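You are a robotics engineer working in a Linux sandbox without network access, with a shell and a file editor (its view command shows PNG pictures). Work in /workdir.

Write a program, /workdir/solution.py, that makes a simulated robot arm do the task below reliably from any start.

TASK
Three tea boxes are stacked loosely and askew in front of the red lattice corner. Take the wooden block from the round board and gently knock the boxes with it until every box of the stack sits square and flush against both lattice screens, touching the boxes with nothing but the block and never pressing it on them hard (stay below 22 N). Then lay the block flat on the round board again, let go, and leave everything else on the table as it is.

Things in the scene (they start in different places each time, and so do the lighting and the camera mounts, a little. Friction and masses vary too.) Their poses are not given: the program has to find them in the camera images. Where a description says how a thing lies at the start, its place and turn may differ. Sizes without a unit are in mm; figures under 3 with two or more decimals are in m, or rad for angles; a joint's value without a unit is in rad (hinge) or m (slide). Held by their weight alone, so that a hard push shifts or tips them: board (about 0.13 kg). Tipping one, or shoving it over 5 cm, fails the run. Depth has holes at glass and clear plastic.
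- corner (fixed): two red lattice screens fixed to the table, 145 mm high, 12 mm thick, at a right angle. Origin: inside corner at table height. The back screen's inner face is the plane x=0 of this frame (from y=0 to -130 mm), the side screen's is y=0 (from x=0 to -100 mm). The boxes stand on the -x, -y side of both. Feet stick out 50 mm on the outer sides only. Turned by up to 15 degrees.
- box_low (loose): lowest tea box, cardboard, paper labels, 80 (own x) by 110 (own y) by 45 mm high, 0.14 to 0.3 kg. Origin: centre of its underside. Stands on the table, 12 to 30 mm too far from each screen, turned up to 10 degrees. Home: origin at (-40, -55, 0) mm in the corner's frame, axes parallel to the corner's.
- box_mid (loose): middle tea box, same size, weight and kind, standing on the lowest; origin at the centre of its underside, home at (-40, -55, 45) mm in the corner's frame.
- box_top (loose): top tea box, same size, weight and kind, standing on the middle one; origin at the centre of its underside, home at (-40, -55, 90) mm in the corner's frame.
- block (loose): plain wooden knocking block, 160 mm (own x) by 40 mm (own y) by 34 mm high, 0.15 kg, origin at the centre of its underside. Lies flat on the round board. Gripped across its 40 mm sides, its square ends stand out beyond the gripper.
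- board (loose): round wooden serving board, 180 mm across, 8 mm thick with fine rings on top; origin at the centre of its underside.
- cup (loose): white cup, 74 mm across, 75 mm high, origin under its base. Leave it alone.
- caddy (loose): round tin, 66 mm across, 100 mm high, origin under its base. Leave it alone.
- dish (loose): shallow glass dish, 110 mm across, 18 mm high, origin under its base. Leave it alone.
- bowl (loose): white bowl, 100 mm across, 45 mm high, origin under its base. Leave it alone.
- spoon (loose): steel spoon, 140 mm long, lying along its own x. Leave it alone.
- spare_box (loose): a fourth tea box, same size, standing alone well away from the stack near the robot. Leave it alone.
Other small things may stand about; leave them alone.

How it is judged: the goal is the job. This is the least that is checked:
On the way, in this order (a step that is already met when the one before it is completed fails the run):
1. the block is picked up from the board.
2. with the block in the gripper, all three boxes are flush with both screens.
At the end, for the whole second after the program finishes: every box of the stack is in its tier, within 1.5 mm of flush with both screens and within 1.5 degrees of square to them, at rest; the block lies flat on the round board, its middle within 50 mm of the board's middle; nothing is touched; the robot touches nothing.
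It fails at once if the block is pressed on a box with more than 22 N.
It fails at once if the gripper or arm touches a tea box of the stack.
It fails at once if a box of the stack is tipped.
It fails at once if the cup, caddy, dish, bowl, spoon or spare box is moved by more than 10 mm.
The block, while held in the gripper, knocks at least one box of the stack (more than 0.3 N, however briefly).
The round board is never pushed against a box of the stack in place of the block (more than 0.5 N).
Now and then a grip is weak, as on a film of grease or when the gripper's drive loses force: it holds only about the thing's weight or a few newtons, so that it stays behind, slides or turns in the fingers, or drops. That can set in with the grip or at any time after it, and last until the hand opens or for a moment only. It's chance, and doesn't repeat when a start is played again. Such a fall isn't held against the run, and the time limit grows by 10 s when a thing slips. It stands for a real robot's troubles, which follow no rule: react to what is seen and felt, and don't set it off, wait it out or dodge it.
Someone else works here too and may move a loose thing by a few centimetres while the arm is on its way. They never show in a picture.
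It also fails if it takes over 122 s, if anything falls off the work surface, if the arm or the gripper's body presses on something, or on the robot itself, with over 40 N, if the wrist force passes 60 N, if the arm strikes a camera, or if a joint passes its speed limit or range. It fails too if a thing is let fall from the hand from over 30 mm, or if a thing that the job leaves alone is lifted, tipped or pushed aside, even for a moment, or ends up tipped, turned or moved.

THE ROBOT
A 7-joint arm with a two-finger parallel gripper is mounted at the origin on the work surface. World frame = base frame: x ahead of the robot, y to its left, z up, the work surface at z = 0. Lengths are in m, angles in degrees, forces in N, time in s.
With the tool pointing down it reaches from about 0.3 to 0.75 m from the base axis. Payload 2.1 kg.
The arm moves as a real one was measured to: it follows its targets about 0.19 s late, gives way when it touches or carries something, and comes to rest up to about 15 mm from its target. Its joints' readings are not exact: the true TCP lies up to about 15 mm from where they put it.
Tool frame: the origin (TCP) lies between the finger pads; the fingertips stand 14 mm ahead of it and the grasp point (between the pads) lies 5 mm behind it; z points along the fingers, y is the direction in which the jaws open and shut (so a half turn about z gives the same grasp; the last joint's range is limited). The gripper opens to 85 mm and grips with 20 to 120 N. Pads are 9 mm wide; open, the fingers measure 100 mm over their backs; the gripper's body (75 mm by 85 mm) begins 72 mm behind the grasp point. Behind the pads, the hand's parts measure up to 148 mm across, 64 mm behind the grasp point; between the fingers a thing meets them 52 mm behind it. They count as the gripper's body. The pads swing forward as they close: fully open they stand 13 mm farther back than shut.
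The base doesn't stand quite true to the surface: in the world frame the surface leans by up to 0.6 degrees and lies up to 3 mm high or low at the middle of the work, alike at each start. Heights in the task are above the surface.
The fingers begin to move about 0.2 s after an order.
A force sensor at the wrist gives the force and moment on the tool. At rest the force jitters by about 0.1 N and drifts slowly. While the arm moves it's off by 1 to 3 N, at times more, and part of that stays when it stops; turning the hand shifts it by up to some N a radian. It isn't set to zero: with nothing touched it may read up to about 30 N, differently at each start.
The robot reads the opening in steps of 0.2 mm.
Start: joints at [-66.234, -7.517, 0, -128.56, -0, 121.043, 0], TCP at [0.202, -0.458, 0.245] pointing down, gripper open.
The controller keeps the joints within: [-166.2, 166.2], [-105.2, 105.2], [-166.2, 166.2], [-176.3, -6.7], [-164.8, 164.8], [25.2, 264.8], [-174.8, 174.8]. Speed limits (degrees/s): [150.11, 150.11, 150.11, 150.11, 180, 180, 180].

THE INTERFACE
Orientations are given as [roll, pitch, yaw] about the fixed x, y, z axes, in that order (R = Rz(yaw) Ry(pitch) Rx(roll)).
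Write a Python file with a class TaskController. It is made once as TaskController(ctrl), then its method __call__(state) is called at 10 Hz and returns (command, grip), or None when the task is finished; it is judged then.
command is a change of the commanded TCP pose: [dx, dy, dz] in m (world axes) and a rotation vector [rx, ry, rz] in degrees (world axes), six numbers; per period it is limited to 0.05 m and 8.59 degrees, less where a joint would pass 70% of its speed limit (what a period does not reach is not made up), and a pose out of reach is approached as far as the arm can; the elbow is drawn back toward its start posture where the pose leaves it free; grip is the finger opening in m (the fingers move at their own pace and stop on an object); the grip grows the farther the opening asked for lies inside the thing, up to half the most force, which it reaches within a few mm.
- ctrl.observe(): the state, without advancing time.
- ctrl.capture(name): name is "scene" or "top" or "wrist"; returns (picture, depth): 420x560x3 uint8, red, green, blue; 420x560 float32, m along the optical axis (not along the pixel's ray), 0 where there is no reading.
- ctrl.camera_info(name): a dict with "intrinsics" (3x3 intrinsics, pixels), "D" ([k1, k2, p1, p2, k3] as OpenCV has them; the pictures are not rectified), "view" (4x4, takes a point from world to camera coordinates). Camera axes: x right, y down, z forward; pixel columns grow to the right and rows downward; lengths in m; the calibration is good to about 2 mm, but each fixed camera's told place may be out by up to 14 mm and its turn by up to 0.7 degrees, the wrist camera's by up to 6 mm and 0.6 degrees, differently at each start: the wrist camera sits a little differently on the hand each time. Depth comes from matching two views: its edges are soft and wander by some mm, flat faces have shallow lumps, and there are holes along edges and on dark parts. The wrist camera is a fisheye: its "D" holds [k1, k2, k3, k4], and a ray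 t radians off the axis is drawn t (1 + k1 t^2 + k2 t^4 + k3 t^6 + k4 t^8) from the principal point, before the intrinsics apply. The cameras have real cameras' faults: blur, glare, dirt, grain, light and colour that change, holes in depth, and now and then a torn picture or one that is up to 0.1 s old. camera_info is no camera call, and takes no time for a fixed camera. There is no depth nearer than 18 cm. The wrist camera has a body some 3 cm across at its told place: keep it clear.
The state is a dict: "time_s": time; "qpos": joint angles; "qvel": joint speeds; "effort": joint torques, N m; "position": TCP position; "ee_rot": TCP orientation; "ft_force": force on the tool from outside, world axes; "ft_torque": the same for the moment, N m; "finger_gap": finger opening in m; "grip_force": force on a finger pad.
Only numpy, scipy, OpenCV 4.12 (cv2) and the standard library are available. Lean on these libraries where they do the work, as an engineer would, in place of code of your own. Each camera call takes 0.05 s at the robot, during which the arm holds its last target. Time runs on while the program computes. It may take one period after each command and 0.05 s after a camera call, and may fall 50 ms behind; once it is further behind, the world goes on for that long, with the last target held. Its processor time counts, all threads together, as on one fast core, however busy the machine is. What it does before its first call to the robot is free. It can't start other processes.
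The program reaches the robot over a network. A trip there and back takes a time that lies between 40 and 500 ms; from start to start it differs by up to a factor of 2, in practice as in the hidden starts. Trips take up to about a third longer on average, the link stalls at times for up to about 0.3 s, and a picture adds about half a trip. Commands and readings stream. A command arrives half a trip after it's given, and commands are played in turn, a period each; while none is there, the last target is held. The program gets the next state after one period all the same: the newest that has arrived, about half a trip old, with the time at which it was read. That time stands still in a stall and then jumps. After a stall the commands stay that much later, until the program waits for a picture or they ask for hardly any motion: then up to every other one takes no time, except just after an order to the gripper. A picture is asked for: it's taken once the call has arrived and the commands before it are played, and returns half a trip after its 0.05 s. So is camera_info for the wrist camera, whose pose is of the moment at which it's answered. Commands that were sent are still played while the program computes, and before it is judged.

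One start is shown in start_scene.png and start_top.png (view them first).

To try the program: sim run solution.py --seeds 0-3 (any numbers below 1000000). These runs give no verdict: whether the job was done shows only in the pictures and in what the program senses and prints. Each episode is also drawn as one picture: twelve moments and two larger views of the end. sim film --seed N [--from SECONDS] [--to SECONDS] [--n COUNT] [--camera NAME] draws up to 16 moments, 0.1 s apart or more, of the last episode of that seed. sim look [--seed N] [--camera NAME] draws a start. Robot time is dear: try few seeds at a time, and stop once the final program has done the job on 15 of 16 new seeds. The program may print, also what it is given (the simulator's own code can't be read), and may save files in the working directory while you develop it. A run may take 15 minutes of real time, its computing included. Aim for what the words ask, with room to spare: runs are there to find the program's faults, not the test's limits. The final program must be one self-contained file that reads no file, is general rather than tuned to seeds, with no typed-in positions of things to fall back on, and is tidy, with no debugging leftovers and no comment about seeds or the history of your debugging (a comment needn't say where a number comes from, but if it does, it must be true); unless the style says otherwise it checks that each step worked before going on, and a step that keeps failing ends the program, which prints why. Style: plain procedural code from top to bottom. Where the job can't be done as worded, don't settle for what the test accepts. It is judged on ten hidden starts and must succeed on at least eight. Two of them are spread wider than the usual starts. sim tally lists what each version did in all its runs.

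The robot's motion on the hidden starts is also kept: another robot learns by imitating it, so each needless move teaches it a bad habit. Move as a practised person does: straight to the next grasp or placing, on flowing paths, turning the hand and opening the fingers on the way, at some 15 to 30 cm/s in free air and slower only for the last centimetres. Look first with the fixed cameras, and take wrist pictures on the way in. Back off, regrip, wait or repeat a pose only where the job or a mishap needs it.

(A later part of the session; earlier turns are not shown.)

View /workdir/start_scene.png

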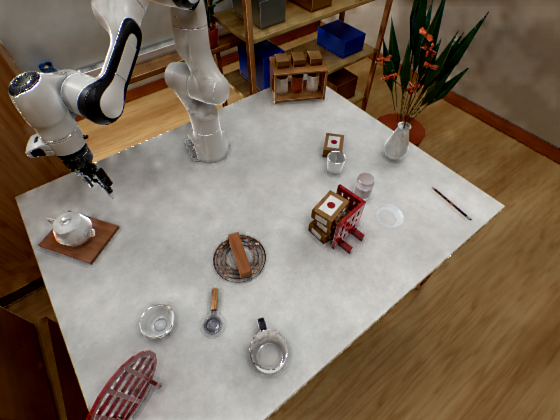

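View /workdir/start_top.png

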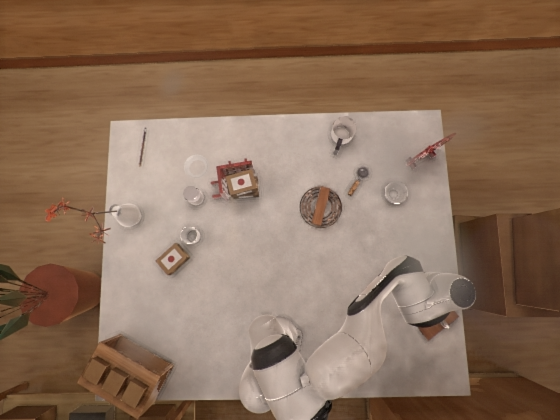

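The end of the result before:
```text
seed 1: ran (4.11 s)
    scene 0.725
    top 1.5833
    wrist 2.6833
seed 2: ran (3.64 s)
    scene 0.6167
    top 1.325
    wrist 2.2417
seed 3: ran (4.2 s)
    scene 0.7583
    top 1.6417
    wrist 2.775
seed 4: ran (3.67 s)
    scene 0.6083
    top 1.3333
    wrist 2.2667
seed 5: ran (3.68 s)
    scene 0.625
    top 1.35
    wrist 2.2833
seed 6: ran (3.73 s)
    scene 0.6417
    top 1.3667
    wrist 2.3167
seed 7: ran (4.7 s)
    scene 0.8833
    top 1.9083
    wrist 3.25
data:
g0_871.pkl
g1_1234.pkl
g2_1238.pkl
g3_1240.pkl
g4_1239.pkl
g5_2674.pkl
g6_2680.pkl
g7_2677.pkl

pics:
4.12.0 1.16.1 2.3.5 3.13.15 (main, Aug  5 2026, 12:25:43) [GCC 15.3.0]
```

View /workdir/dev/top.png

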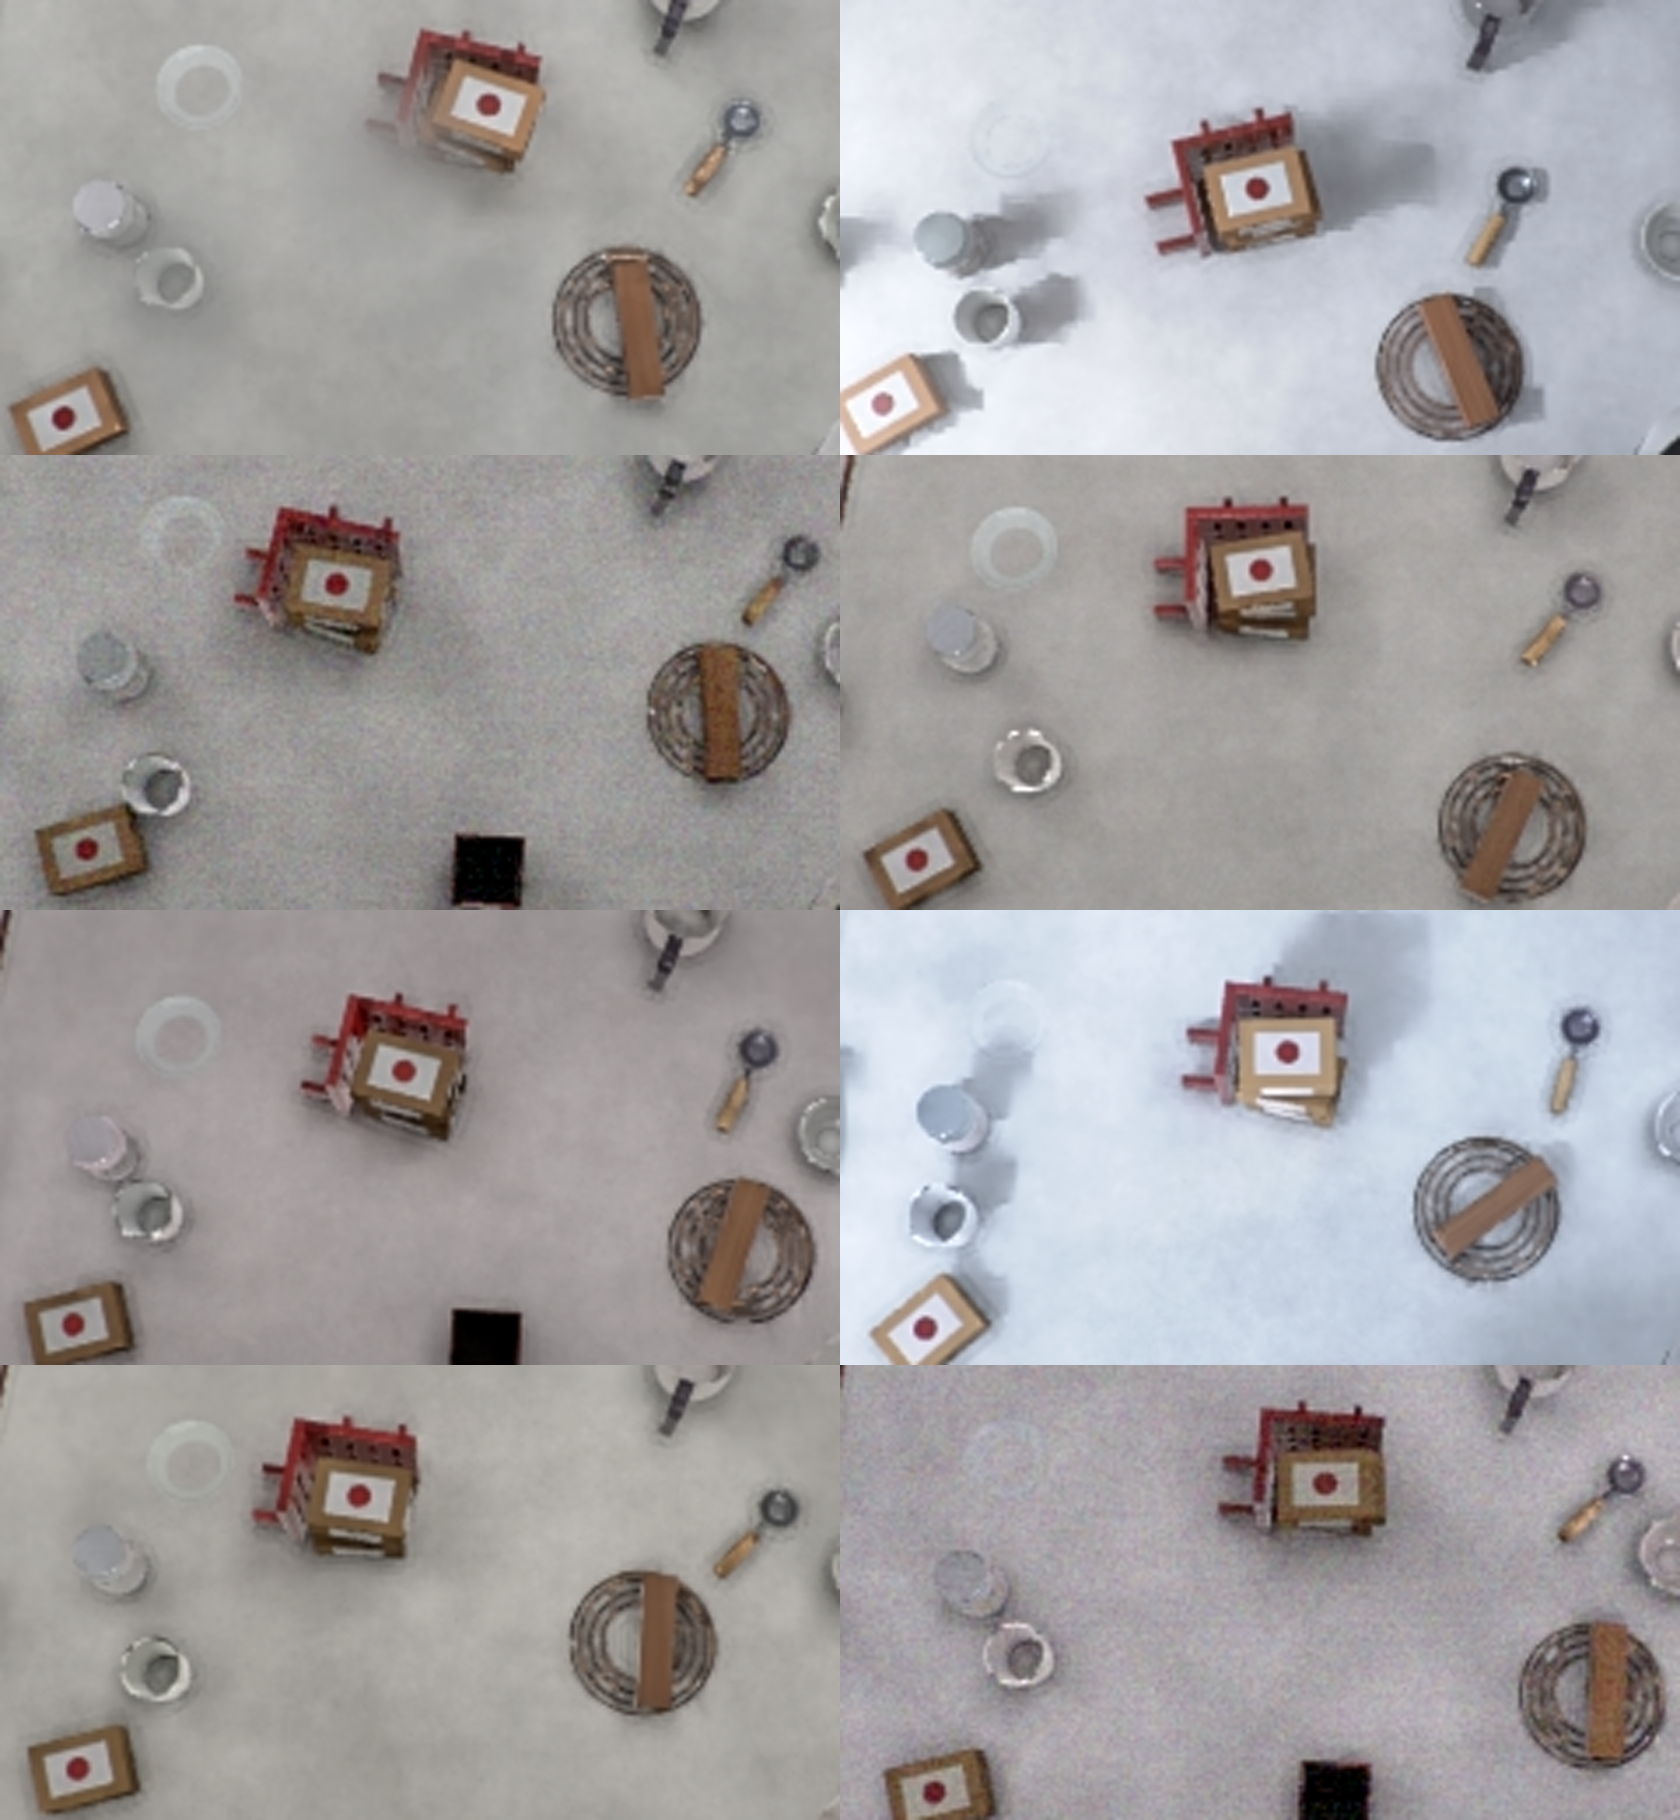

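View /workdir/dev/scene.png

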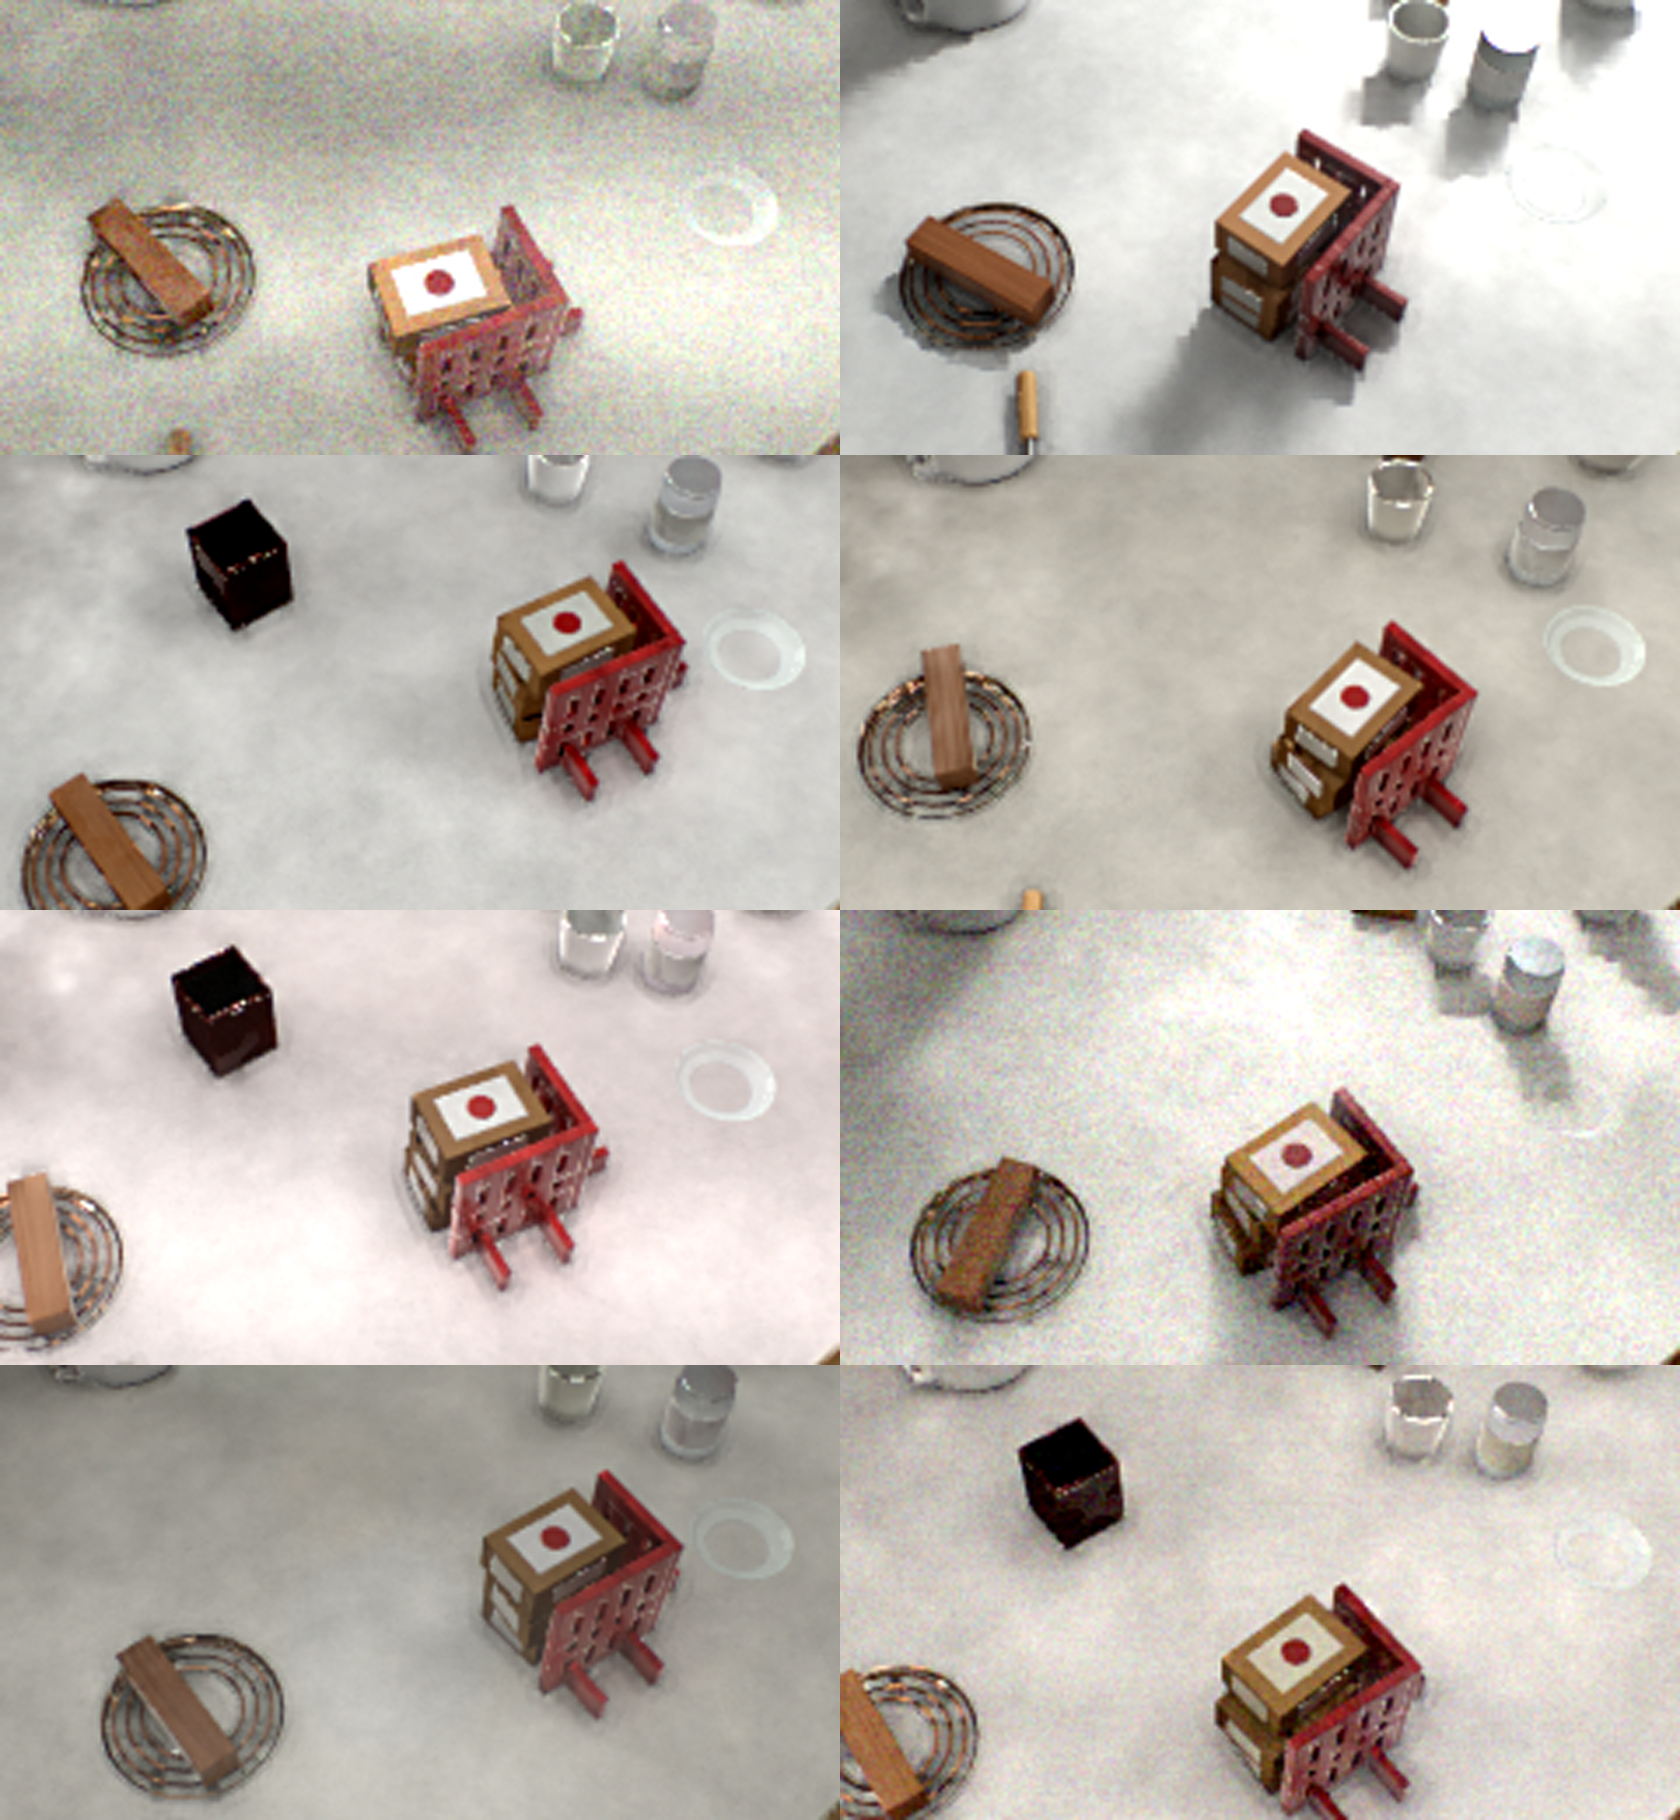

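```bash
cd /workdir; cat > dev/v2.py <<'E'
import pickle,glob,cv2,numpy as np
fs=sorted(glob.glob('data/g*.pkl'))
def cloud(info,dp):
    K=info['intrinsics'];v,u=np.mgrid[:420,:560]
    n=cv2.undistortPoints(np.stack([u,v],-1).reshape(-1,1,2).astype(np.float32),K,info['D']).reshape(420,560,2)
    P=np.dstack([n*dp[...,None],dp]);T=np.linalg.inv(info['view']);return P@T[:3,:3].T+T[:3,3]
def proj(info,p):
    V=info['view'];K=info['intrinsics'];q=V[:3,:3]@p+V[:3,3];return (K@(q/q[2]))[:2]
rows=[]
for f in fs[:4]:
    d=pickle.load(open(f,'rb'))
    for cam in ('top','scene'):
        im,dp=d[cam][0];P=cloud(d[cam+'_info'],dp)
        h=cv2.applyColorMap(np.clip((P[...,2]+.02)/.19*255,0,255).astype(np.uint8),cv2.COLORMAP_TURBO);h[dp==0]=0
        u,v=proj(d[cam+'_info'],np.array([.53,.03,0.03])).astype(int)
        c=h[max(v-65,0):v+65,u-120:u+120]
        rows.append(cv2.resize(c,(840,455),interpolation=cv2.INTER_NEAREST))
        m=(dp>0)&(abs(P[...,2])<.02)&(P[...,0]>.25)&(P[...,0]<.75)&(abs(P[...,1])<.4)
        A=np.c_[P[m][:,:2]-[.5,0],np.ones(m.sum())];c=np.linalg.lstsq(A,P[m][:,2],rcond=None)[0]
        print(cam,c.round(4),np.std(A@c-P[m][:,2]).round(4),np.std((d[cam][1][1]-dp)[m&(d[cam][1][1]>0)]), np.linalg.inv(d[cam+'_info']['view'])[:3,3].round(2))
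cv2.imwrite('dev/h.png',np.vstack([np.hstack(rows[i:i+2]) for i in range(0,8,2)]))
d=pickle.load(open(fs[0],'rb'));im,dp=d['wrist'][0]
h=cv2.applyColorMap(np.clip(dp/.6*255,0,255).astype(np.uint8),cv2.COLORMAP_TURBO);h[dp==0]=0
cv2.imwrite('dev/w.png',np.hstack([im[...,::-1],h]))
from scipy.spatial.transform import Rotation as R
for f in fs:
    d=pickle.load(open(f,'rb'));st=d['st'];T=np.eye(4);T[:3,:3]=R.from_euler('xyz',st['ee_rot'],degrees=True).as_matrix();T[:3,3]=st['position']
    print((np.linalg.inv(T)@np.linalg.inv(d['wrist_info']['view']))[:3].round(4).tolist())
E
python3 dev/v2.py
```

View /workdir/dev/h.png

View /workdir/dev/w.png

```text
top [0.0015 0.0074 0.0006] 0.0042 0.0048911087 [ 0.25 -0.04  1.43]
scene [-0.0029  0.0105  0.015 ] 0.0028 0.004542896 [ 1.01 -0.43  1.02]
top [ 0.0008  0.015  -0.0083] 0.0051 0.005047566 [ 0.23 -0.02  1.45]
scene [ 0.006   0.0126 -0.0054] 0.0044 0.0046516308 [ 1.01 -0.44  0.98]
top [0.0075 0.0076 0.0084] 0.0039 0.005088059 [ 0.24 -0.01  1.46]
scene [ 0.004   0.0175 -0.0037] 0.0042 0.0049201637 [ 1.02 -0.41  1.  ]
top [ 0.0009 -0.0011  0.0043] 0.0041 0.005081608 [ 0.26 -0.03  1.46]
scene [ 0.0059  0.0024 -0.0063] 0.0044 0.004900596 [ 1.03 -0.43  1.  ]
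[[-0.0006, 0.9649, 0.2628, -0.0742], [-1.0, -0.0007, 0.0003, -0.0235], [0.0005, -0.2628, 0.9649, -0.1577]]
[[-0.0006, 0.9649, 0.2628, -0.0742], [-1.0, -0.0007, 0.0003, -0.0236], [0.0005, -0.2628, 0.9649, -0.1577]]
[[-0.0006, 0.9649, 0.2628, -0.0742], [-1.0, -0.0007, 0.0003, -0.0235], [0.0005, -0.2628, 0.9649, -0.1577]]
[[-0.0006, 0.9649, 0.2628, -0.0742], [-1.0, -0.0007, 0.0003, -0.0235], [0.0005, -0.2628, 0.9649, -0.1577]]
[[-0.0006, 0.9649, 0.2628, -0.0742], [-1.0, -0.0007, 0.0003, -0.0236], [0.0005, -0.2628, 0.9649, -0.1577]]
[[-0.0006, 0.9648, 0.2628, -0.0742], [-1.0, -0.0007, 0.0003, -0.0236], [0.0005, -0.2628, 0.9648, -0.1577]]
[[-0.0006, 0.9648, 0.2628, -0.0742], [-1.0, -0.0007, 0.0003, -0.0236], [0.0005, -0.2628, 0.9648, -0.1577]]
[[-0.0006, 0.9649, 0.2628, -0.0742], [-1.0, -0.0007, 0.0003, -0.0236], [0.0005, -0.2628, 0.9649, -0.1577]]
```

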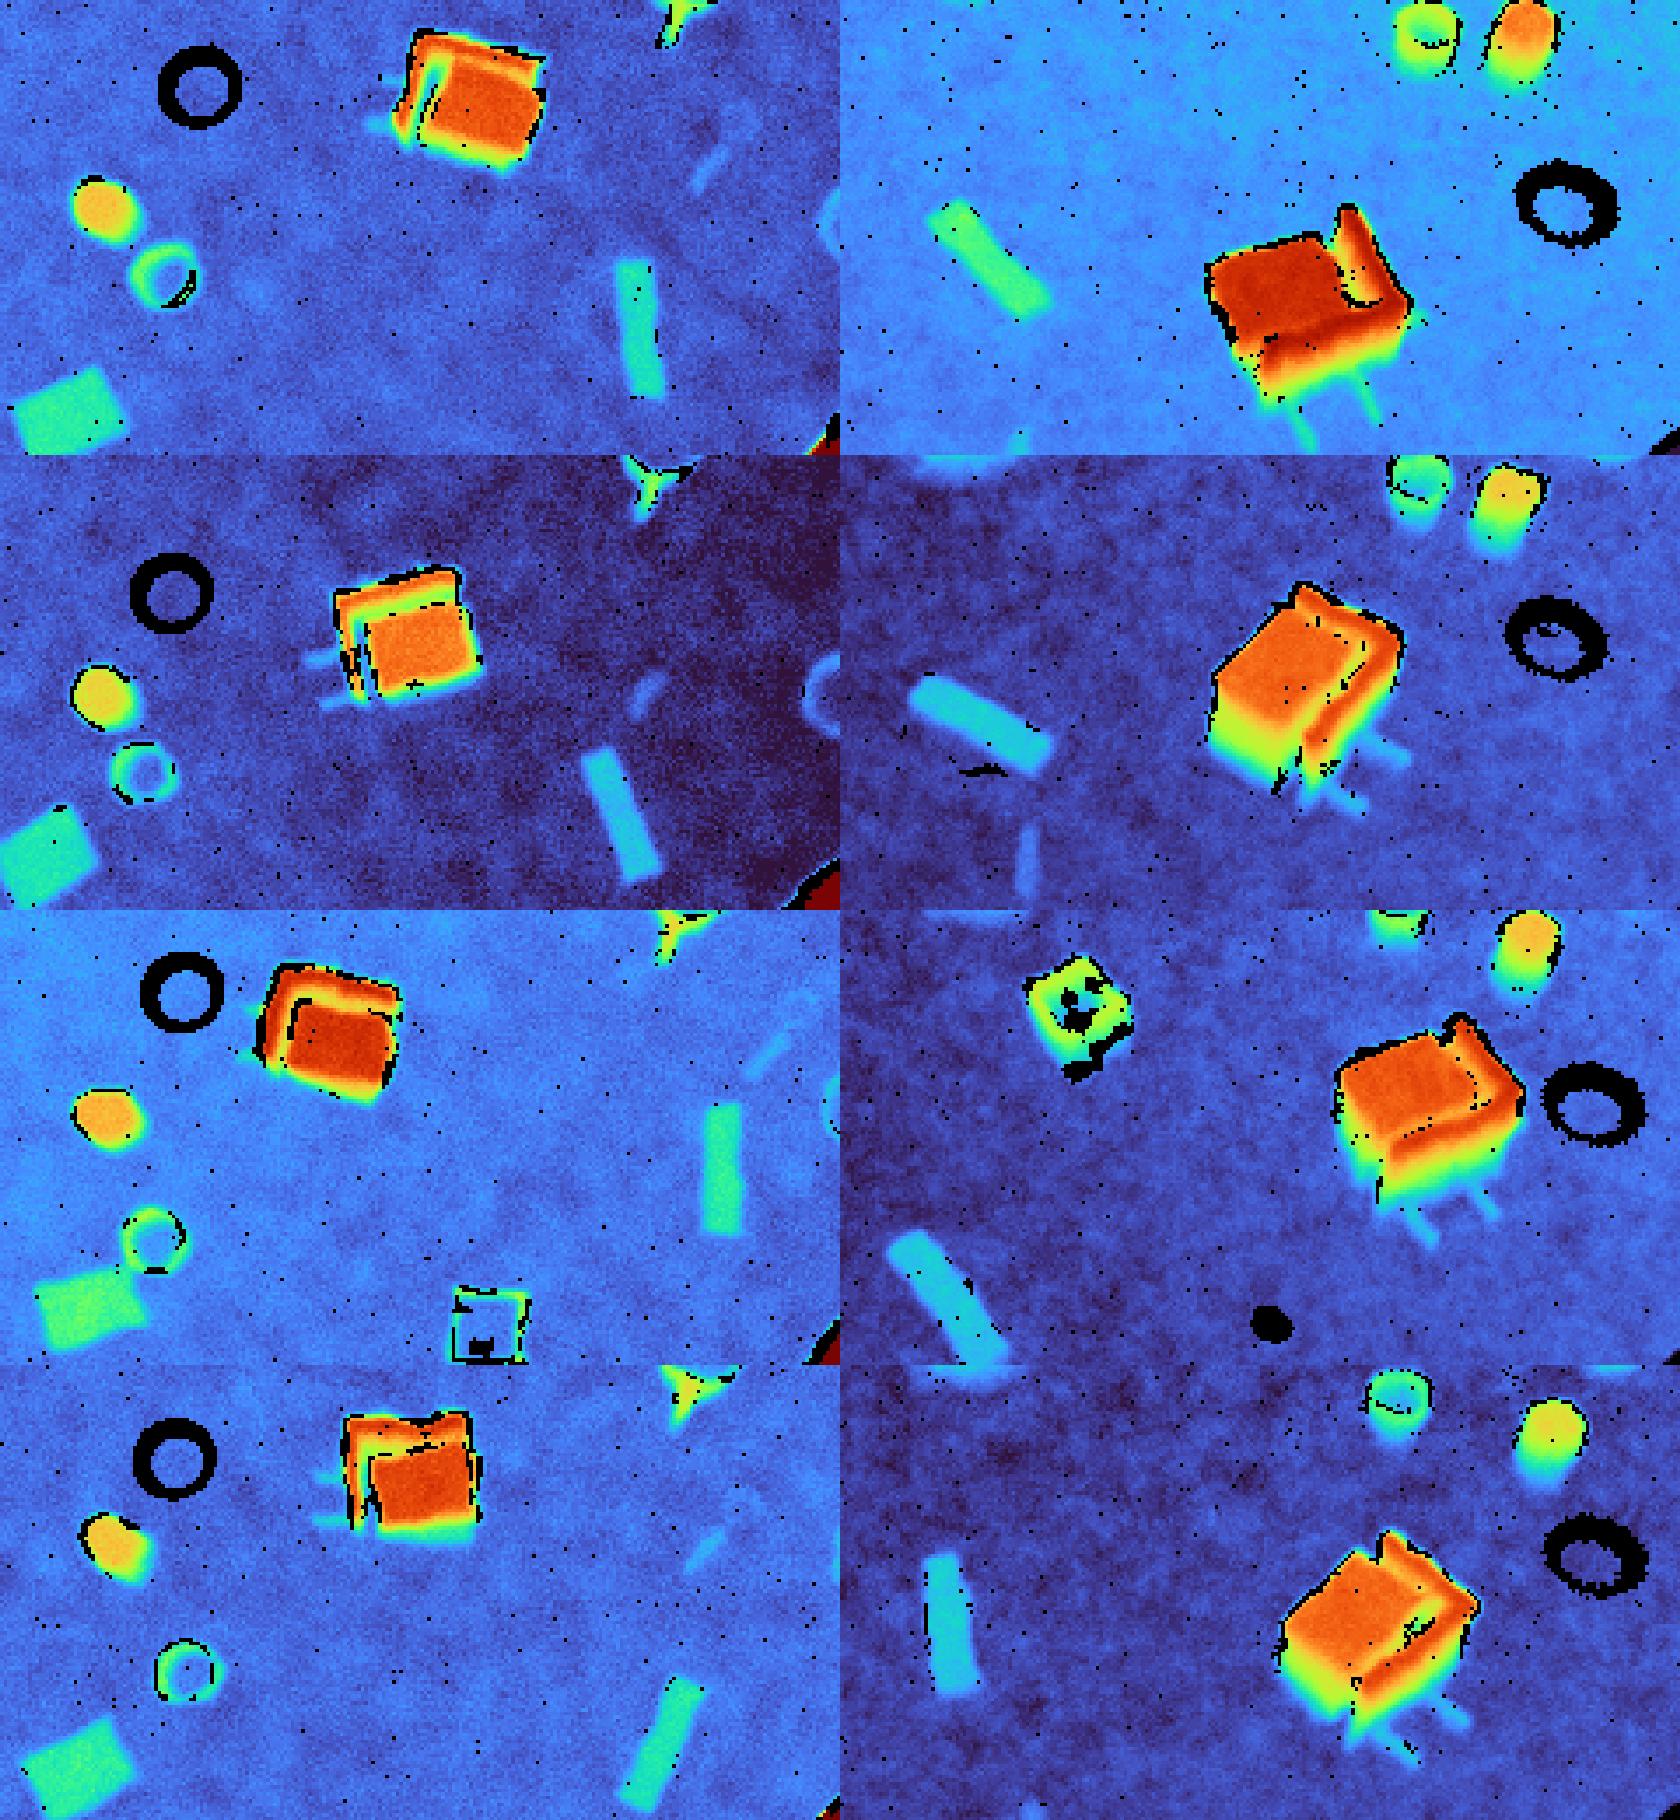

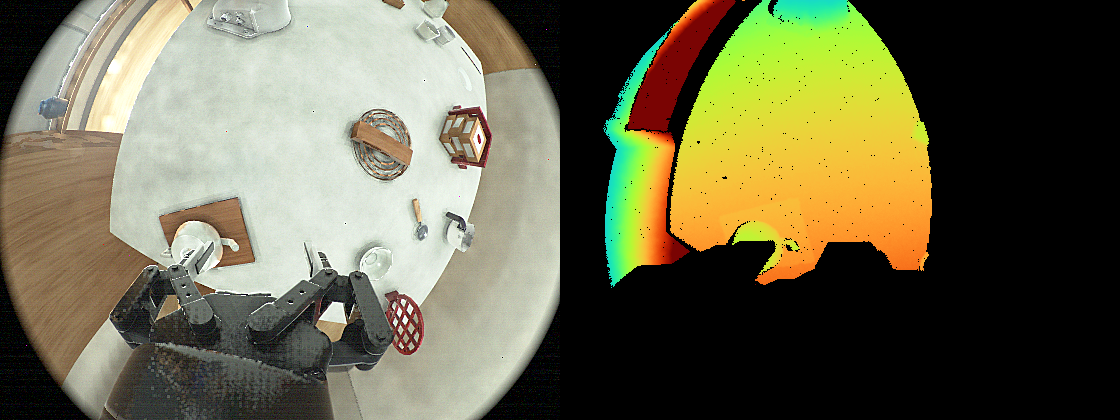

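```bash
cd /workdir; cat > dev/c1.py <<'E'
import pickle,glob,cv2,numpy as np
fs=sorted(glob.glob('data/g*.pkl'))
def cloud(info,dp):
    K=info['intrinsics'];v,u=np.mgrid[:420,:560]
    n=cv2.undistortPoints(np.stack([u,v],-1).reshape(-1,1,2).astype(np.float32),K,info['D']).reshape(420,560,2)
    P=np.dstack([n*dp[...,None],dp]);T=np.linalg.inv(info['view']);return P@T[:3,:3].T+T[:3,3]
out=[]
for f in fs:
    d=pickle.load(open(f,'rb'))
    im,dp=d['top'][0];P=cloud(d['top_info'],dp)
    m=(dp>0)&(abs(P[...,2])<.025)&(P[...,0]>.25)&(P[...,0]<.75)&(abs(P[...,1])<.4)
    A=np.c_[P[m][:,:2],np.ones(m.sum())];c=np.linalg.lstsq(A,P[m][:,2],rcond=None)[0]
    h=P[...,2]-P[...,0]*c[0]-P[...,1]*c[1]-c[2]
    print(f)
    for lo,hi in((.025,.06),(.06,.11),(.115,.17)):
        k=((dp>0)&(h>lo)&(h<hi)&(P[...,0]>.2)&(abs(P[...,1])<.35)).astype(np.uint8)
        if lo<.05:k=cv2.morphologyEx(k,cv2.MORPH_OPEN,np.ones((3,3)))
        n,l=cv2.connectedComponents(k)
        for i in range(1,n):
            if (l==i).sum()>70:
                r=cv2.minAreaRect((P[l==i][:,:2]*1000).astype(np.float32));print('  ',lo,(l==i).sum(),np.round(r[0]),np.round(r[1]),round(r[2]),round(np.median(h[l==i]),3),np.median(im[l==i],0))
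    out.append(im[90:420,90:480,::-1])
cv2.imwrite('dev/a.png',np.vstack([np.hstack(out[:4]),np.hstack(out[4:])]))
E
python3 dev/c1.py
```

View /workdir/dev/a.png

```text
data/g0_871.pkl
   0.025 80 [ 875. -309.] [88. 24.] 71 0.044 [164. 158. 159.]
   0.025 368 [ 409. -225.] [160.  44.] 4 0.041 [125.  90.  68.]
   0.06 252 [642.  -6.] [159. 104.] 40 0.086 [121. 104.  97.]
   0.115 724 [673. -29.] [155. 116.] 76 0.132 [155.5 126.  102.5]
data/g1_1234.pkl
   0.025 632 [1430.   39.] [619.  25.] 90 0.042 [134. 135. 137.]
   0.025 94 [ 859. -295.] [92. 31.] 56 0.044 [110. 109. 114.]
   0.025 357 [ 368. -206.] [157.  45.] 18 0.039 [131.  94.  76.]
   0.06 1136 [1430.    0.] [699.  24.] 90 0.086 [133. 135. 137.]
   0.06 152 [612.  54.] [ 37. 137.] 24 0.087 [88.  64.5 61. ]
   0.06 73 [556. -16.] [ 52. 107.] 61 0.088 [103.  81.  65.]
   0.115 1348 [1427.    0.] [ 24. 699.] 0 0.142 [137. 139. 142.]
   0.115 159 [614.  70.] [ 74. 160.] 40 0.13 [114.  59.  60.]
   0.115 505 [559.  31.] [ 82. 107.] 13 0.133 [165. 134. 113.]
data/g2_1238.pkl
   0.025 99 [ 877. -308.] [103.  36.] 60 0.043 [133. 127. 125.]
   0.025 319 [ 500. -331.] [ 38. 153.] 90 0.041 [104.  70.  46.]
   0.06 273 [640. 144.] [139. 121.] 81 0.091 [79. 57. 47.]
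   0.115 214 [680. 158.] [ 84. 162.] 26 0.132 [98. 43. 45.]
   0.115 490 [625. 128.] [111.  79.] 81 0.134 [120.5  97.   75. ]
data/g3_1240.pkl
   0.025 90 [601.  20.] [17. 91.] 8 0.042 [73. 56. 38.]
   0.025 358 [ 356. -261.] [ 43. 162.] 67 0.038 [113.  85.  66.]
   0.06 77 [ 786. -274.] [70. 54.] 60 0.075 [92. 86. 93.]
   0.06 119 [693.  69.] [ 60. 132.] 34 0.092 [87. 59. 56.]
   0.06 84 [612.  25.] [ 27. 118.] 17 0.085 [93.5 75.5 60. ]
   0.115 190 [694.  71.] [ 84. 170.] 40 0.131 [126.   57.5  58. ]
   0.115 484 [644.  32.] [ 82. 108.] 13 0.134 [137. 111.  92.]
data/g4_1239.pkl
   0.025 195 [ 391. -336.] [ 37. 119.] 76 0.039 [119.  86.  65.]
   0.06 73 [ 864. -315.] [86. 34.] 66 0.068 [139. 133. 131.]
   0.06 125 [651.  48.] [ 41. 127.] 5 0.091 [87. 53. 49.]
   0.06 82 [566.  41.] [ 51. 125.] 16 0.087 [85.5 70.  56.5]
   0.115 186 [650.  74.] [ 91. 167.] 26 0.13 [112.5  48.   48. ]
   0.115 459 [595.  48.] [106.  79.] 77 0.132 [115.  91.  77.]
data/g5_2674.pkl
   0.025 313 [ 447. -251.] [ 40. 159.] 36 0.037 [131. 105.  92.]
   0.06 283 [625.   7.] [134. 126.] 81 0.092 [117. 100.  90.]
   0.115 188 [671.  24.] [ 90. 166.] 32 0.131 [125.  71.  80.]
   0.115 529 [613.  -0.] [106.  89.] 89 0.134 [178. 155. 142.]
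data/g6_2680.pkl
   0.025 325 [ 483. -251.] [ 41. 156.] 87 0.038 [111.  80.  60.]
   0.06 72 [ 779. -275.] [65. 64.] 69 0.074 [78.  72.5 76.5]
   0.06 269 [644. 118.] [144. 124.] 83 0.088 [86. 58. 49.]
   0.115 221 [676. 142.] [ 89. 172.] 32 0.132 [114.  46.  44.]
   0.115 506 [621. 105.] [110.  85.] 84 0.134 [120.5  96.   72. ]
data/g7_2677.pkl
   0.025 672 [1241.   -0.] [698.  24.] 90 0.043 [136. 128. 123.]
   0.06 1153 [1243.   -0.] [699.  24.] 90 0.086 [136. 128. 122.]
   0.06 125 [708. -40.] [ 18. 134.] 3 0.087 [58. 35. 33.]
   0.06 87 [629. -77.] [ 58. 139.] 44 0.09 [98. 77. 58.]
   0.115 1346 [1240.   -0.] [ 22. 699.] 1 0.143 [143. 135. 130.]
   0.115 204 [700. -13.] [ 92. 172.] 35 0.132 [88. 41. 42.]
   0.115 511 [640. -44.] [ 85. 105.] 3 0.134 [119.  96.  72.]
```

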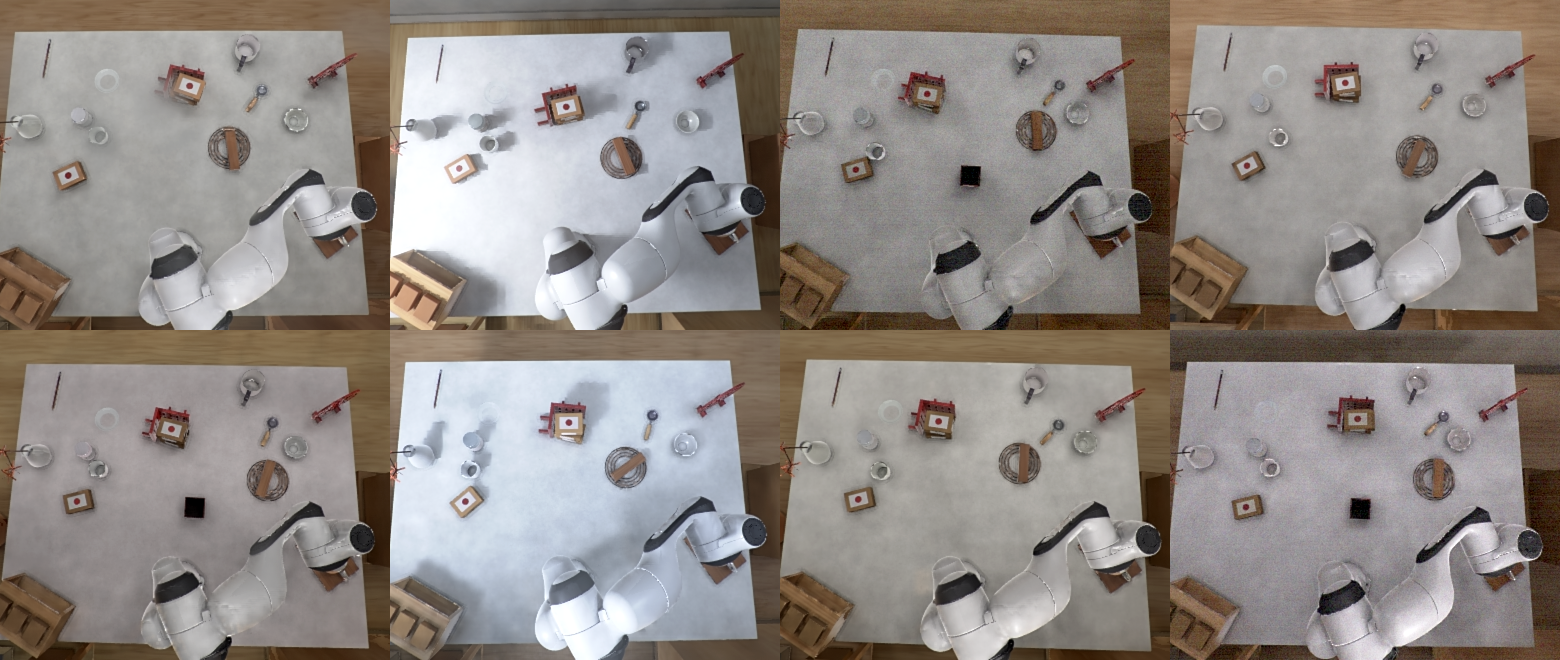

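```bash
cd /workdir; mkdir -p logs; cat > dev/wrap.py <<'E'


_Inner = TaskController
class _Spy:
    def __init__(s, c, log): s.c=c; s.log=log
    def observe(s): return s.c.observe()
    def camera_info(s, n):
        r=s.c.camera_info(n); s.log['info'][n]=r; s.log['infos'].append((n,r,s.c.observe())); return r
    def capture(s, n):
        t0=s.c.observe()['time_s']; r=s.c.capture(n); s.log['pics'].append(dict(name=n,img=r[0],depth=r[1],t0=t0,st=s.c.observe())); return r
LOG=dict(pics=[],steps=[],info={},infos=[],out=[],views=[])
_print=print
def print(*a):
    LOG['out'].append(' '.join(map(str,a))); _print(*a)
class TaskController:
    def __init__(s, ctrl):
        s.i=_Inner(_Spy(ctrl,LOG))
    def save(s):
        import pickle,os,time
        f='/workdir/logs/%d_%d.pkl'%(time.time()%100000,os.getpid()); pickle.dump(LOG,open(f,'wb')); _print('LOG',f)
    def __call__(s, st):
        try: r=s.i(st)
        except Exception:
            import traceback; _print(traceback.format_exc()); r=None
        if r is None: s.save(); return None
        b=s.i.bot
        LOG['steps'].append((st,np.array(r[0]),r[1],b.p.copy(),b.R.as_matrix()))
        return r
E
cat > dev/probe.py <<'E'
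import numpy as np, cv2
from types import SimpleNamespace as NS
from scipy.spatial.transform import Rotation as Rot
def down(y): return Rot.from_euler('xyz',[np.pi,0,y])
def snap(bot,name):
    im,dp=bot.ctrl.capture(name); info=bot.ctrl.camera_info(name)
    K=info['intrinsics'];v,u=np.mgrid[:420,:560];px=np.stack([u,v],-1).reshape(-1,1,2).astype(np.float32)
    n=(cv2.fisheye.undistortPoints(px,K,info['D']) if name=='wrist' else cv2.undistortPoints(px,K,info['D'])).reshape(420,560,2)
    P=np.dstack([n*dp[...,None],dp]);T=np.linalg.inv(info['view']);P=P@T[:3,:3].T+T[:3,3]
    m=(dp>0)&(abs(P[...,2])<.025)&(P[...,0]>.25)&(P[...,0]<.75)&(abs(P[...,1])<.5)
    for k in range(3):
        A=np.c_[P[m][:,:2],np.ones(m.sum())];c=np.linalg.lstsq(A,P[m][:,2],rcond=None)[0]
        h=P[...,2]-P[...,0]*c[0]-P[...,1]*c[1]-c[2]; m&=abs(h)<.008
    h[dp==0]=-1
    print(name,'plane',c.round(4))
    return P,h,c
def rect(P,h,lo,hi,size):
    k=cv2.morphologyEx(((h>lo)&(h<hi)&(P[...,0]>.25)&(P[...,0]<.8)).astype(np.uint8),cv2.MORPH_OPEN,np.ones((3,3)))
    n,l=cv2.connectedComponents(k);best=None
    for i in range(1,n):
        if (l==i).sum()>100:
            c,s,a=cv2.minAreaRect((P[l==i][:,:2]*1000).astype(np.float32))
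            if s[0]<s[1]: s=s[::-1];a+=90
            e=abs(s[0]-size[0])+abs(s[1]-size[1])
            if best is None or e<best[0]: best=(e,np.array(c)/1000,np.radians((a+90)%180-90),s)
    print(best);return best[1:3]
def step(bot,p,R):
    d=np.r_[p-bot.p,(R*bot.R.inv()).as_rotvec(degrees=True)];bot.p=np.array(p);bot.R=R
    bot.st=yield d,bot.grip
def move(bot,p,R,T,wait=0):
    p0=bot.p.copy();R0=bot.R;w=(R*R0.inv()).as_rotvec();n=int(T*10)
    for i in range(1,n+1):
        s=i/n;s=s*s*(3-2*s);yield from step(bot,p0+(np.array(p)-p0)*s,Rot.from_rotvec(w*s)*R0)
    for i in range(wait): yield from step(bot,bot.p,bot.R)
    print('t',bot.st['time_s'],'err',((bot.st['position']-bot.p)*1000).round(1),(Rot.from_euler('xyz',bot.st['ee_rot'],degrees=True)*bot.R.inv()).as_rotvec(degrees=True).round(2),bot.st['ft_force'].round(1))
def job(bot):
    P,h,c=snap(bot,'top');b,a=rect(P,h,.025,.06,(160,40));s,sa=rect(P,h,.12,.16,(110,80));sa=sa-np.sign(sa)*np.pi/2
    yield from move(bot,[*b,.2],down(a),2,10);snap(bot,'wrist')
    yield from move(bot,[*b,.11],down(a),1,10);P,h,c=snap(bot,'wrist');b,a=rect(P,h,.025,.06,(160,40))
    z=c@[*b,1]
    e=bot.st['position']-bot.p
    yield from move(bot,np.array([*b,z+.028])-e,down(a),1.2,10)
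    bot.grip=0.02
    yield from move(bot,bot.p,bot.R,1.5);print(bot.st);snap(bot,'wrist')
    home=bot.p.copy()
    yield from move(bot,[*b,.15],down(a),1,10);snap(bot,'wrist')
    yield from move(bot,[*(s+[-.15,-.18]),.17],down(0),1.5,10);snap(bot,'wrist')
    yield from move(bot,[*(s+[-.08,-.18]),.17],down(-.8),1.5,10);snap(bot,'wrist')
    yield from move(bot,[*(s+[0,-.19]),.17],down(-1.57),1.5,10);P,h,c=snap(bot,'wrist');s,sa=rect(P,h,.125,.14,(110,80));sa=sa-np.sign(sa)*np.pi/2
    u=np.array([-np.sin(sa),np.cos(sa),0]);z=c@[*s,1]
    yield from move(bot,np.array([*s,z+.048])-u*.18,down(sa-1.57),1.5,10);snap(bot,'wrist')
    f0=bot.st['ft_force']
    for i in range(130):
        yield from step(bot,bot.p+u*.001,bot.R)
        if (f0-bot.st['ft_force'])@u>13:break
    yield from move(bot,bot.p,bot.R,1.5);snap(bot,'wrist')
    yield from move(bot,bot.p-u*.06,bot.R,1.5,10);snap(bot,'wrist')
    yield from move(bot,bot.p+[0,0,.12],bot.R,1.5,5);snap(bot,'wrist')
    yield from move(bot,[*(s+[-.2,0]),.17],down(0),2.5,10);snap(bot,'wrist')
    yield from move(bot,home+[0,0,.1],down(a),2.5,10);snap(bot,'wrist')
class TaskController:
    def __init__(s,ctrl): s.bot=NS(ctrl=ctrl,grip=.085);s.g=None
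    def __call__(s,st):
        if s.g is None:
            b=s.bot;b.st=st;b.p=st['position'].copy();b.R=Rot.from_euler('xyz',st['ee_rot'],degrees=True);s.g=job(b);return next(s.g)
        try: return s.g.send(st)
        except StopIteration: return None
E
cat dev/probe.py dev/wrap.py > dev/p.py; time sim run dev/p.py --seeds 1-2; ls pics
```

```text
seed 1: ran (25.03 s, 0.26 s of it while the program computed)
  peaks (forces smoothed over 0.04 s; joint_speed as a share of its limit): {'wrist_N': 10.21, 'joint_speed': 0.27}
  printed:
    top plane [ 0.0011  0.016  -0.0096]
    (7.020664215087891, array([ 0.36924005, -0.20231491]), np.float64(0.3678378071325619), (158.16546630859375, 45.18613052368164))
    (9.746574401855469, array([0.55796393, 0.02939162]), np.float64(-1.3240295179533492), (104.96208190917969, 84.70865631103516))
    t 3.3667 err [-0.2 -2.2 -0.6] [-0.15  1.22 -0.51] [ 1.2 -4.  -3.1]
    wrist plane [ 0.0134 -0.0215 -0.0096]
    t 6.1167 err [-0.6  2.8 -0.1] [ 0.84  0.34 -0.38] [ 1.3 -4.  -3. ]
    wrist plane [ 0.0163 -0.0184 -0.0095]
    (6.742717742919922, array([ 0.38765616, -0.23159016]), np.float64(0.3751057069054427), (166.1021728515625, 40.64054489135742))
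    t 9.0583 err [-2.9  6.5  0.9] [ 0.8   0.1  -1.15] [ 1.3 -4.  -3.1]
    t 10.5583 err [-2.1  5.1  1.5] [ 0.7  -0.01 -1.14] [ 1.3 -3.8 -2.1]
    {'time_s': 10.5583, 'qpos': array([ -32.11252253,    8.91767084,    1.22100606, -146.94074841,
              1.01112039,  155.50800021,  -52.17770241]), 'qvel': array([ 0.17042832, -0.0286956 , -0.21920226,  0.05242194,  0.10497284,
           -0.00771228,  0.0387398 ]), 'effort': array([  0.26364819, -28.63363554,  -0.63140986,  16.70934159,
            -0.77508197,   2.77485676,  -0.39648114]), 'position': array([ 0.38618721, -0.22924411,  0.03078195]), 'ee_rot': array([-179.35009739,   -0.25858873,   20.3491167 ]), 'ft_force': array([ 1.3070735 , -3.82141746, -2.06530883]), 'ft_torque': array([ 0.01008056,  0.18321177, -0.09088119]), 'grip_force': 61.98953598795924, 'finger_gap': 0.0378}
    wrist plane [ 0.017  -0.0144 -0.0091]
    t 13.2583 err [ 3.7  1.2 -6.3] [ 0.31 -0.55 -0.75] [ 1.4 -4.  -4.6]
    wrist plane [ 0.0124 -0.0212 -0.0095]
    t 16.4583 err [ 5.8 -4.8 -7.5] [-0.3   0.16  1.16] [ 1.5 -4.9 -4.7]
    wrist plane [ 0.0156 -0.0224 -0.0096]
    t 19.6417 err [-2.9  1.6 -5.2] [ 0.33 -0.7   0.83] [ 1.7 -6.8 -4.5]
    wrist plane [ 0.0136 -0.0259 -0.0094]
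    t 22.825 err [-3.3  3.7 -5.5] [ 0.96 -0.7   0.71] [ 0.5 -7.1 -4.6]
    wrist plane [ 0.0108 -0.026  -0.0084]
    None
    Traceback (most recent call last):
      File "/workdir/dev/p.py", line 89, in __call__
        try: r=s.i(st)
               ~~~^^^^
      File "/workdir/dev/p.py", line 66, in __call__
        try: return s.g.send(st)
                    ~~~~~~~~^^^^
      File "/workdir/dev/p.py", line 49, in job
        yield from move(bot,[*(s+[0,-.19]),.17],down(-1.57),1.5,10);P,h,c=snap(bot,'wrist');s,sa=rect(P,h,.125,.14,(110,80));sa=sa-np.sign(sa)*np.pi/2
                                                                                                 ~~~~^^^^^^^^^^^^^^^^^^^^^^^
      File "/workdir/dev/p.py", line 26, in rect
        print(best);return best[1:3]
                           ~~~~^^^^^
    TypeError: 'NoneType' object is not subscriptable
    
    LOG /workdir/logs/13242_3747.pkl
seed 2: ran (23.92 s)
  peaks (forces smoothed over 0.04 s; joint_speed as a share of its limit): {'wrist_N': 8.27, 'joint_speed': 0.25}
  printed:
    top plane [0.0091 0.0076 0.0041]
    (6.0199432373046875, array([ 0.50378568, -0.33455383]), np.float64(-0.01969966889942513), (158.42396545410156, 44.44390869140625))
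    (5.45440673828125, array([0.62422491, 0.12824754]), np.float64(1.424561219232264), (110.30757141113281, 74.85316467285156))
    t 3.2583 err [-1.5  5.  -2.1] [ 0.36 -0.62 -0.88] [ -0.1  -2.1 -10.6]
    wrist plane [ 0.0061 -0.0251 -0.0089]
    t 5.825 err [-0.   2.5 -1.1] [ 0.65  0.42 -0.77] [-0.4 -2.  -9.9]
    wrist plane [ 0.0099 -0.0218 -0.01  ]
    (0.8199920654296875, array([ 0.49655249, -0.34402255]), np.float64(0.032528898173907035), (159.2252655029297, 40.045257568359375))
    t 8.5833 err [-1.9  2.5  0.1] [ 0.36  0.56 -0.6 ] [ -0.2  -2.  -10.5]
    t 10.0833 err [-1.7  1.7  0.6] [ 0.06  0.64 -0.44] [-0.5 -1.7 -8.1]
    {'time_s': 10.0833, 'qpos': array([ -36.25720654,   27.84539082,    1.4908811 , -115.0539971 ,
             -1.647431  ,  142.32126868,  -35.04833198]), 'qvel': array([ 0.31490353, -0.07974079, -0.38592291,  0.01302855, -0.13321033,
           -0.03618957, -0.02469747]), 'effort': array([-4.13142190e-02, -4.20958362e+01, -1.98359262e-01,  1.94516872e+01,
            1.09503368e+00,  2.84343341e+00, -4.16696510e-01]), 'position': array([ 0.49484656, -0.34490395,  0.03216834]), 'ee_rot': array([-179.91897321,    0.63396116,    1.42218978]), 'ft_force': array([-0.48309065, -1.65191668, -8.12537901]), 'ft_torque': array([ 0.24017571,  0.08531419, -0.03104385]), 'grip_force': 62.91088286525337, 'finger_gap': 0.037632}
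    wrist plane [ 0.0118 -0.0181 -0.01  ]
    t 12.65 err [ 0.8 -2.8 -6.4] [-1.02  0.11 -0.28] [ -0.3  -2.  -12.1]
    wrist plane [ 0.008  -0.0209 -0.0089]
    t 15.725 err [ 1.6 -4.2 -6. ] [-0.44  1.39  1.24] [ -0.4  -1.9 -11.6]
    wrist plane [ 0.0202 -0.0147 -0.0077]
    t 18.8083 err [-3.5  0.1 -5.3] [ 0.33 -0.54  0.91] [ -0.2  -2.3 -11.7]
    wrist plane [ 0.0225 -0.0164 -0.0098]
    t 21.9583 err [-4.6 -1.7 -5.6] [-0.19 -0.31  1.12] [ -0.4  -3.  -11.9]
    wrist plane [ 0.0237 -0.0202 -0.0119]
    None
    Traceback (most recent call last):
      File "/workdir/dev/p.py", line 89, in __call__
        try: r=s.i(st)
               ~~~^^^^
      File "/workdir/dev/p.py", line 66, in __call__
        try: return s.g.send(st)
                    ~~~~~~~~^^^^
      File "/workdir/dev/p.py", line 49, in job
        yield from move(bot,[*(s+[0,-.19]),.17],down(-1.57),1.5,10);P,h,c=snap(bot,'wrist');s,sa=rect(P,h,.125,.14,(110,80));sa=sa-np.sign(sa)*np.pi/2
                                                                                                 ~~~~^^^^^^^^^^^^^^^^^^^^^^^
      File "/workdir/dev/p.py", line 26, in rect
        print(best);return best[1:3]
                           ~~~~^^^^^
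    TypeError: 'NoneType' object is not subscriptable
    
    LOG /workdir/logs/13242_3748.pkl
seed 1 drawn, picture: /workdir/pics/film_10_1.png
seed 2 drawn, picture: /workdir/pics/film_10_2.png
2 run
film_10_1.png
film_10_2.png

real	0m25.495s
user	0m0.044s
sys	0m0.016s
```

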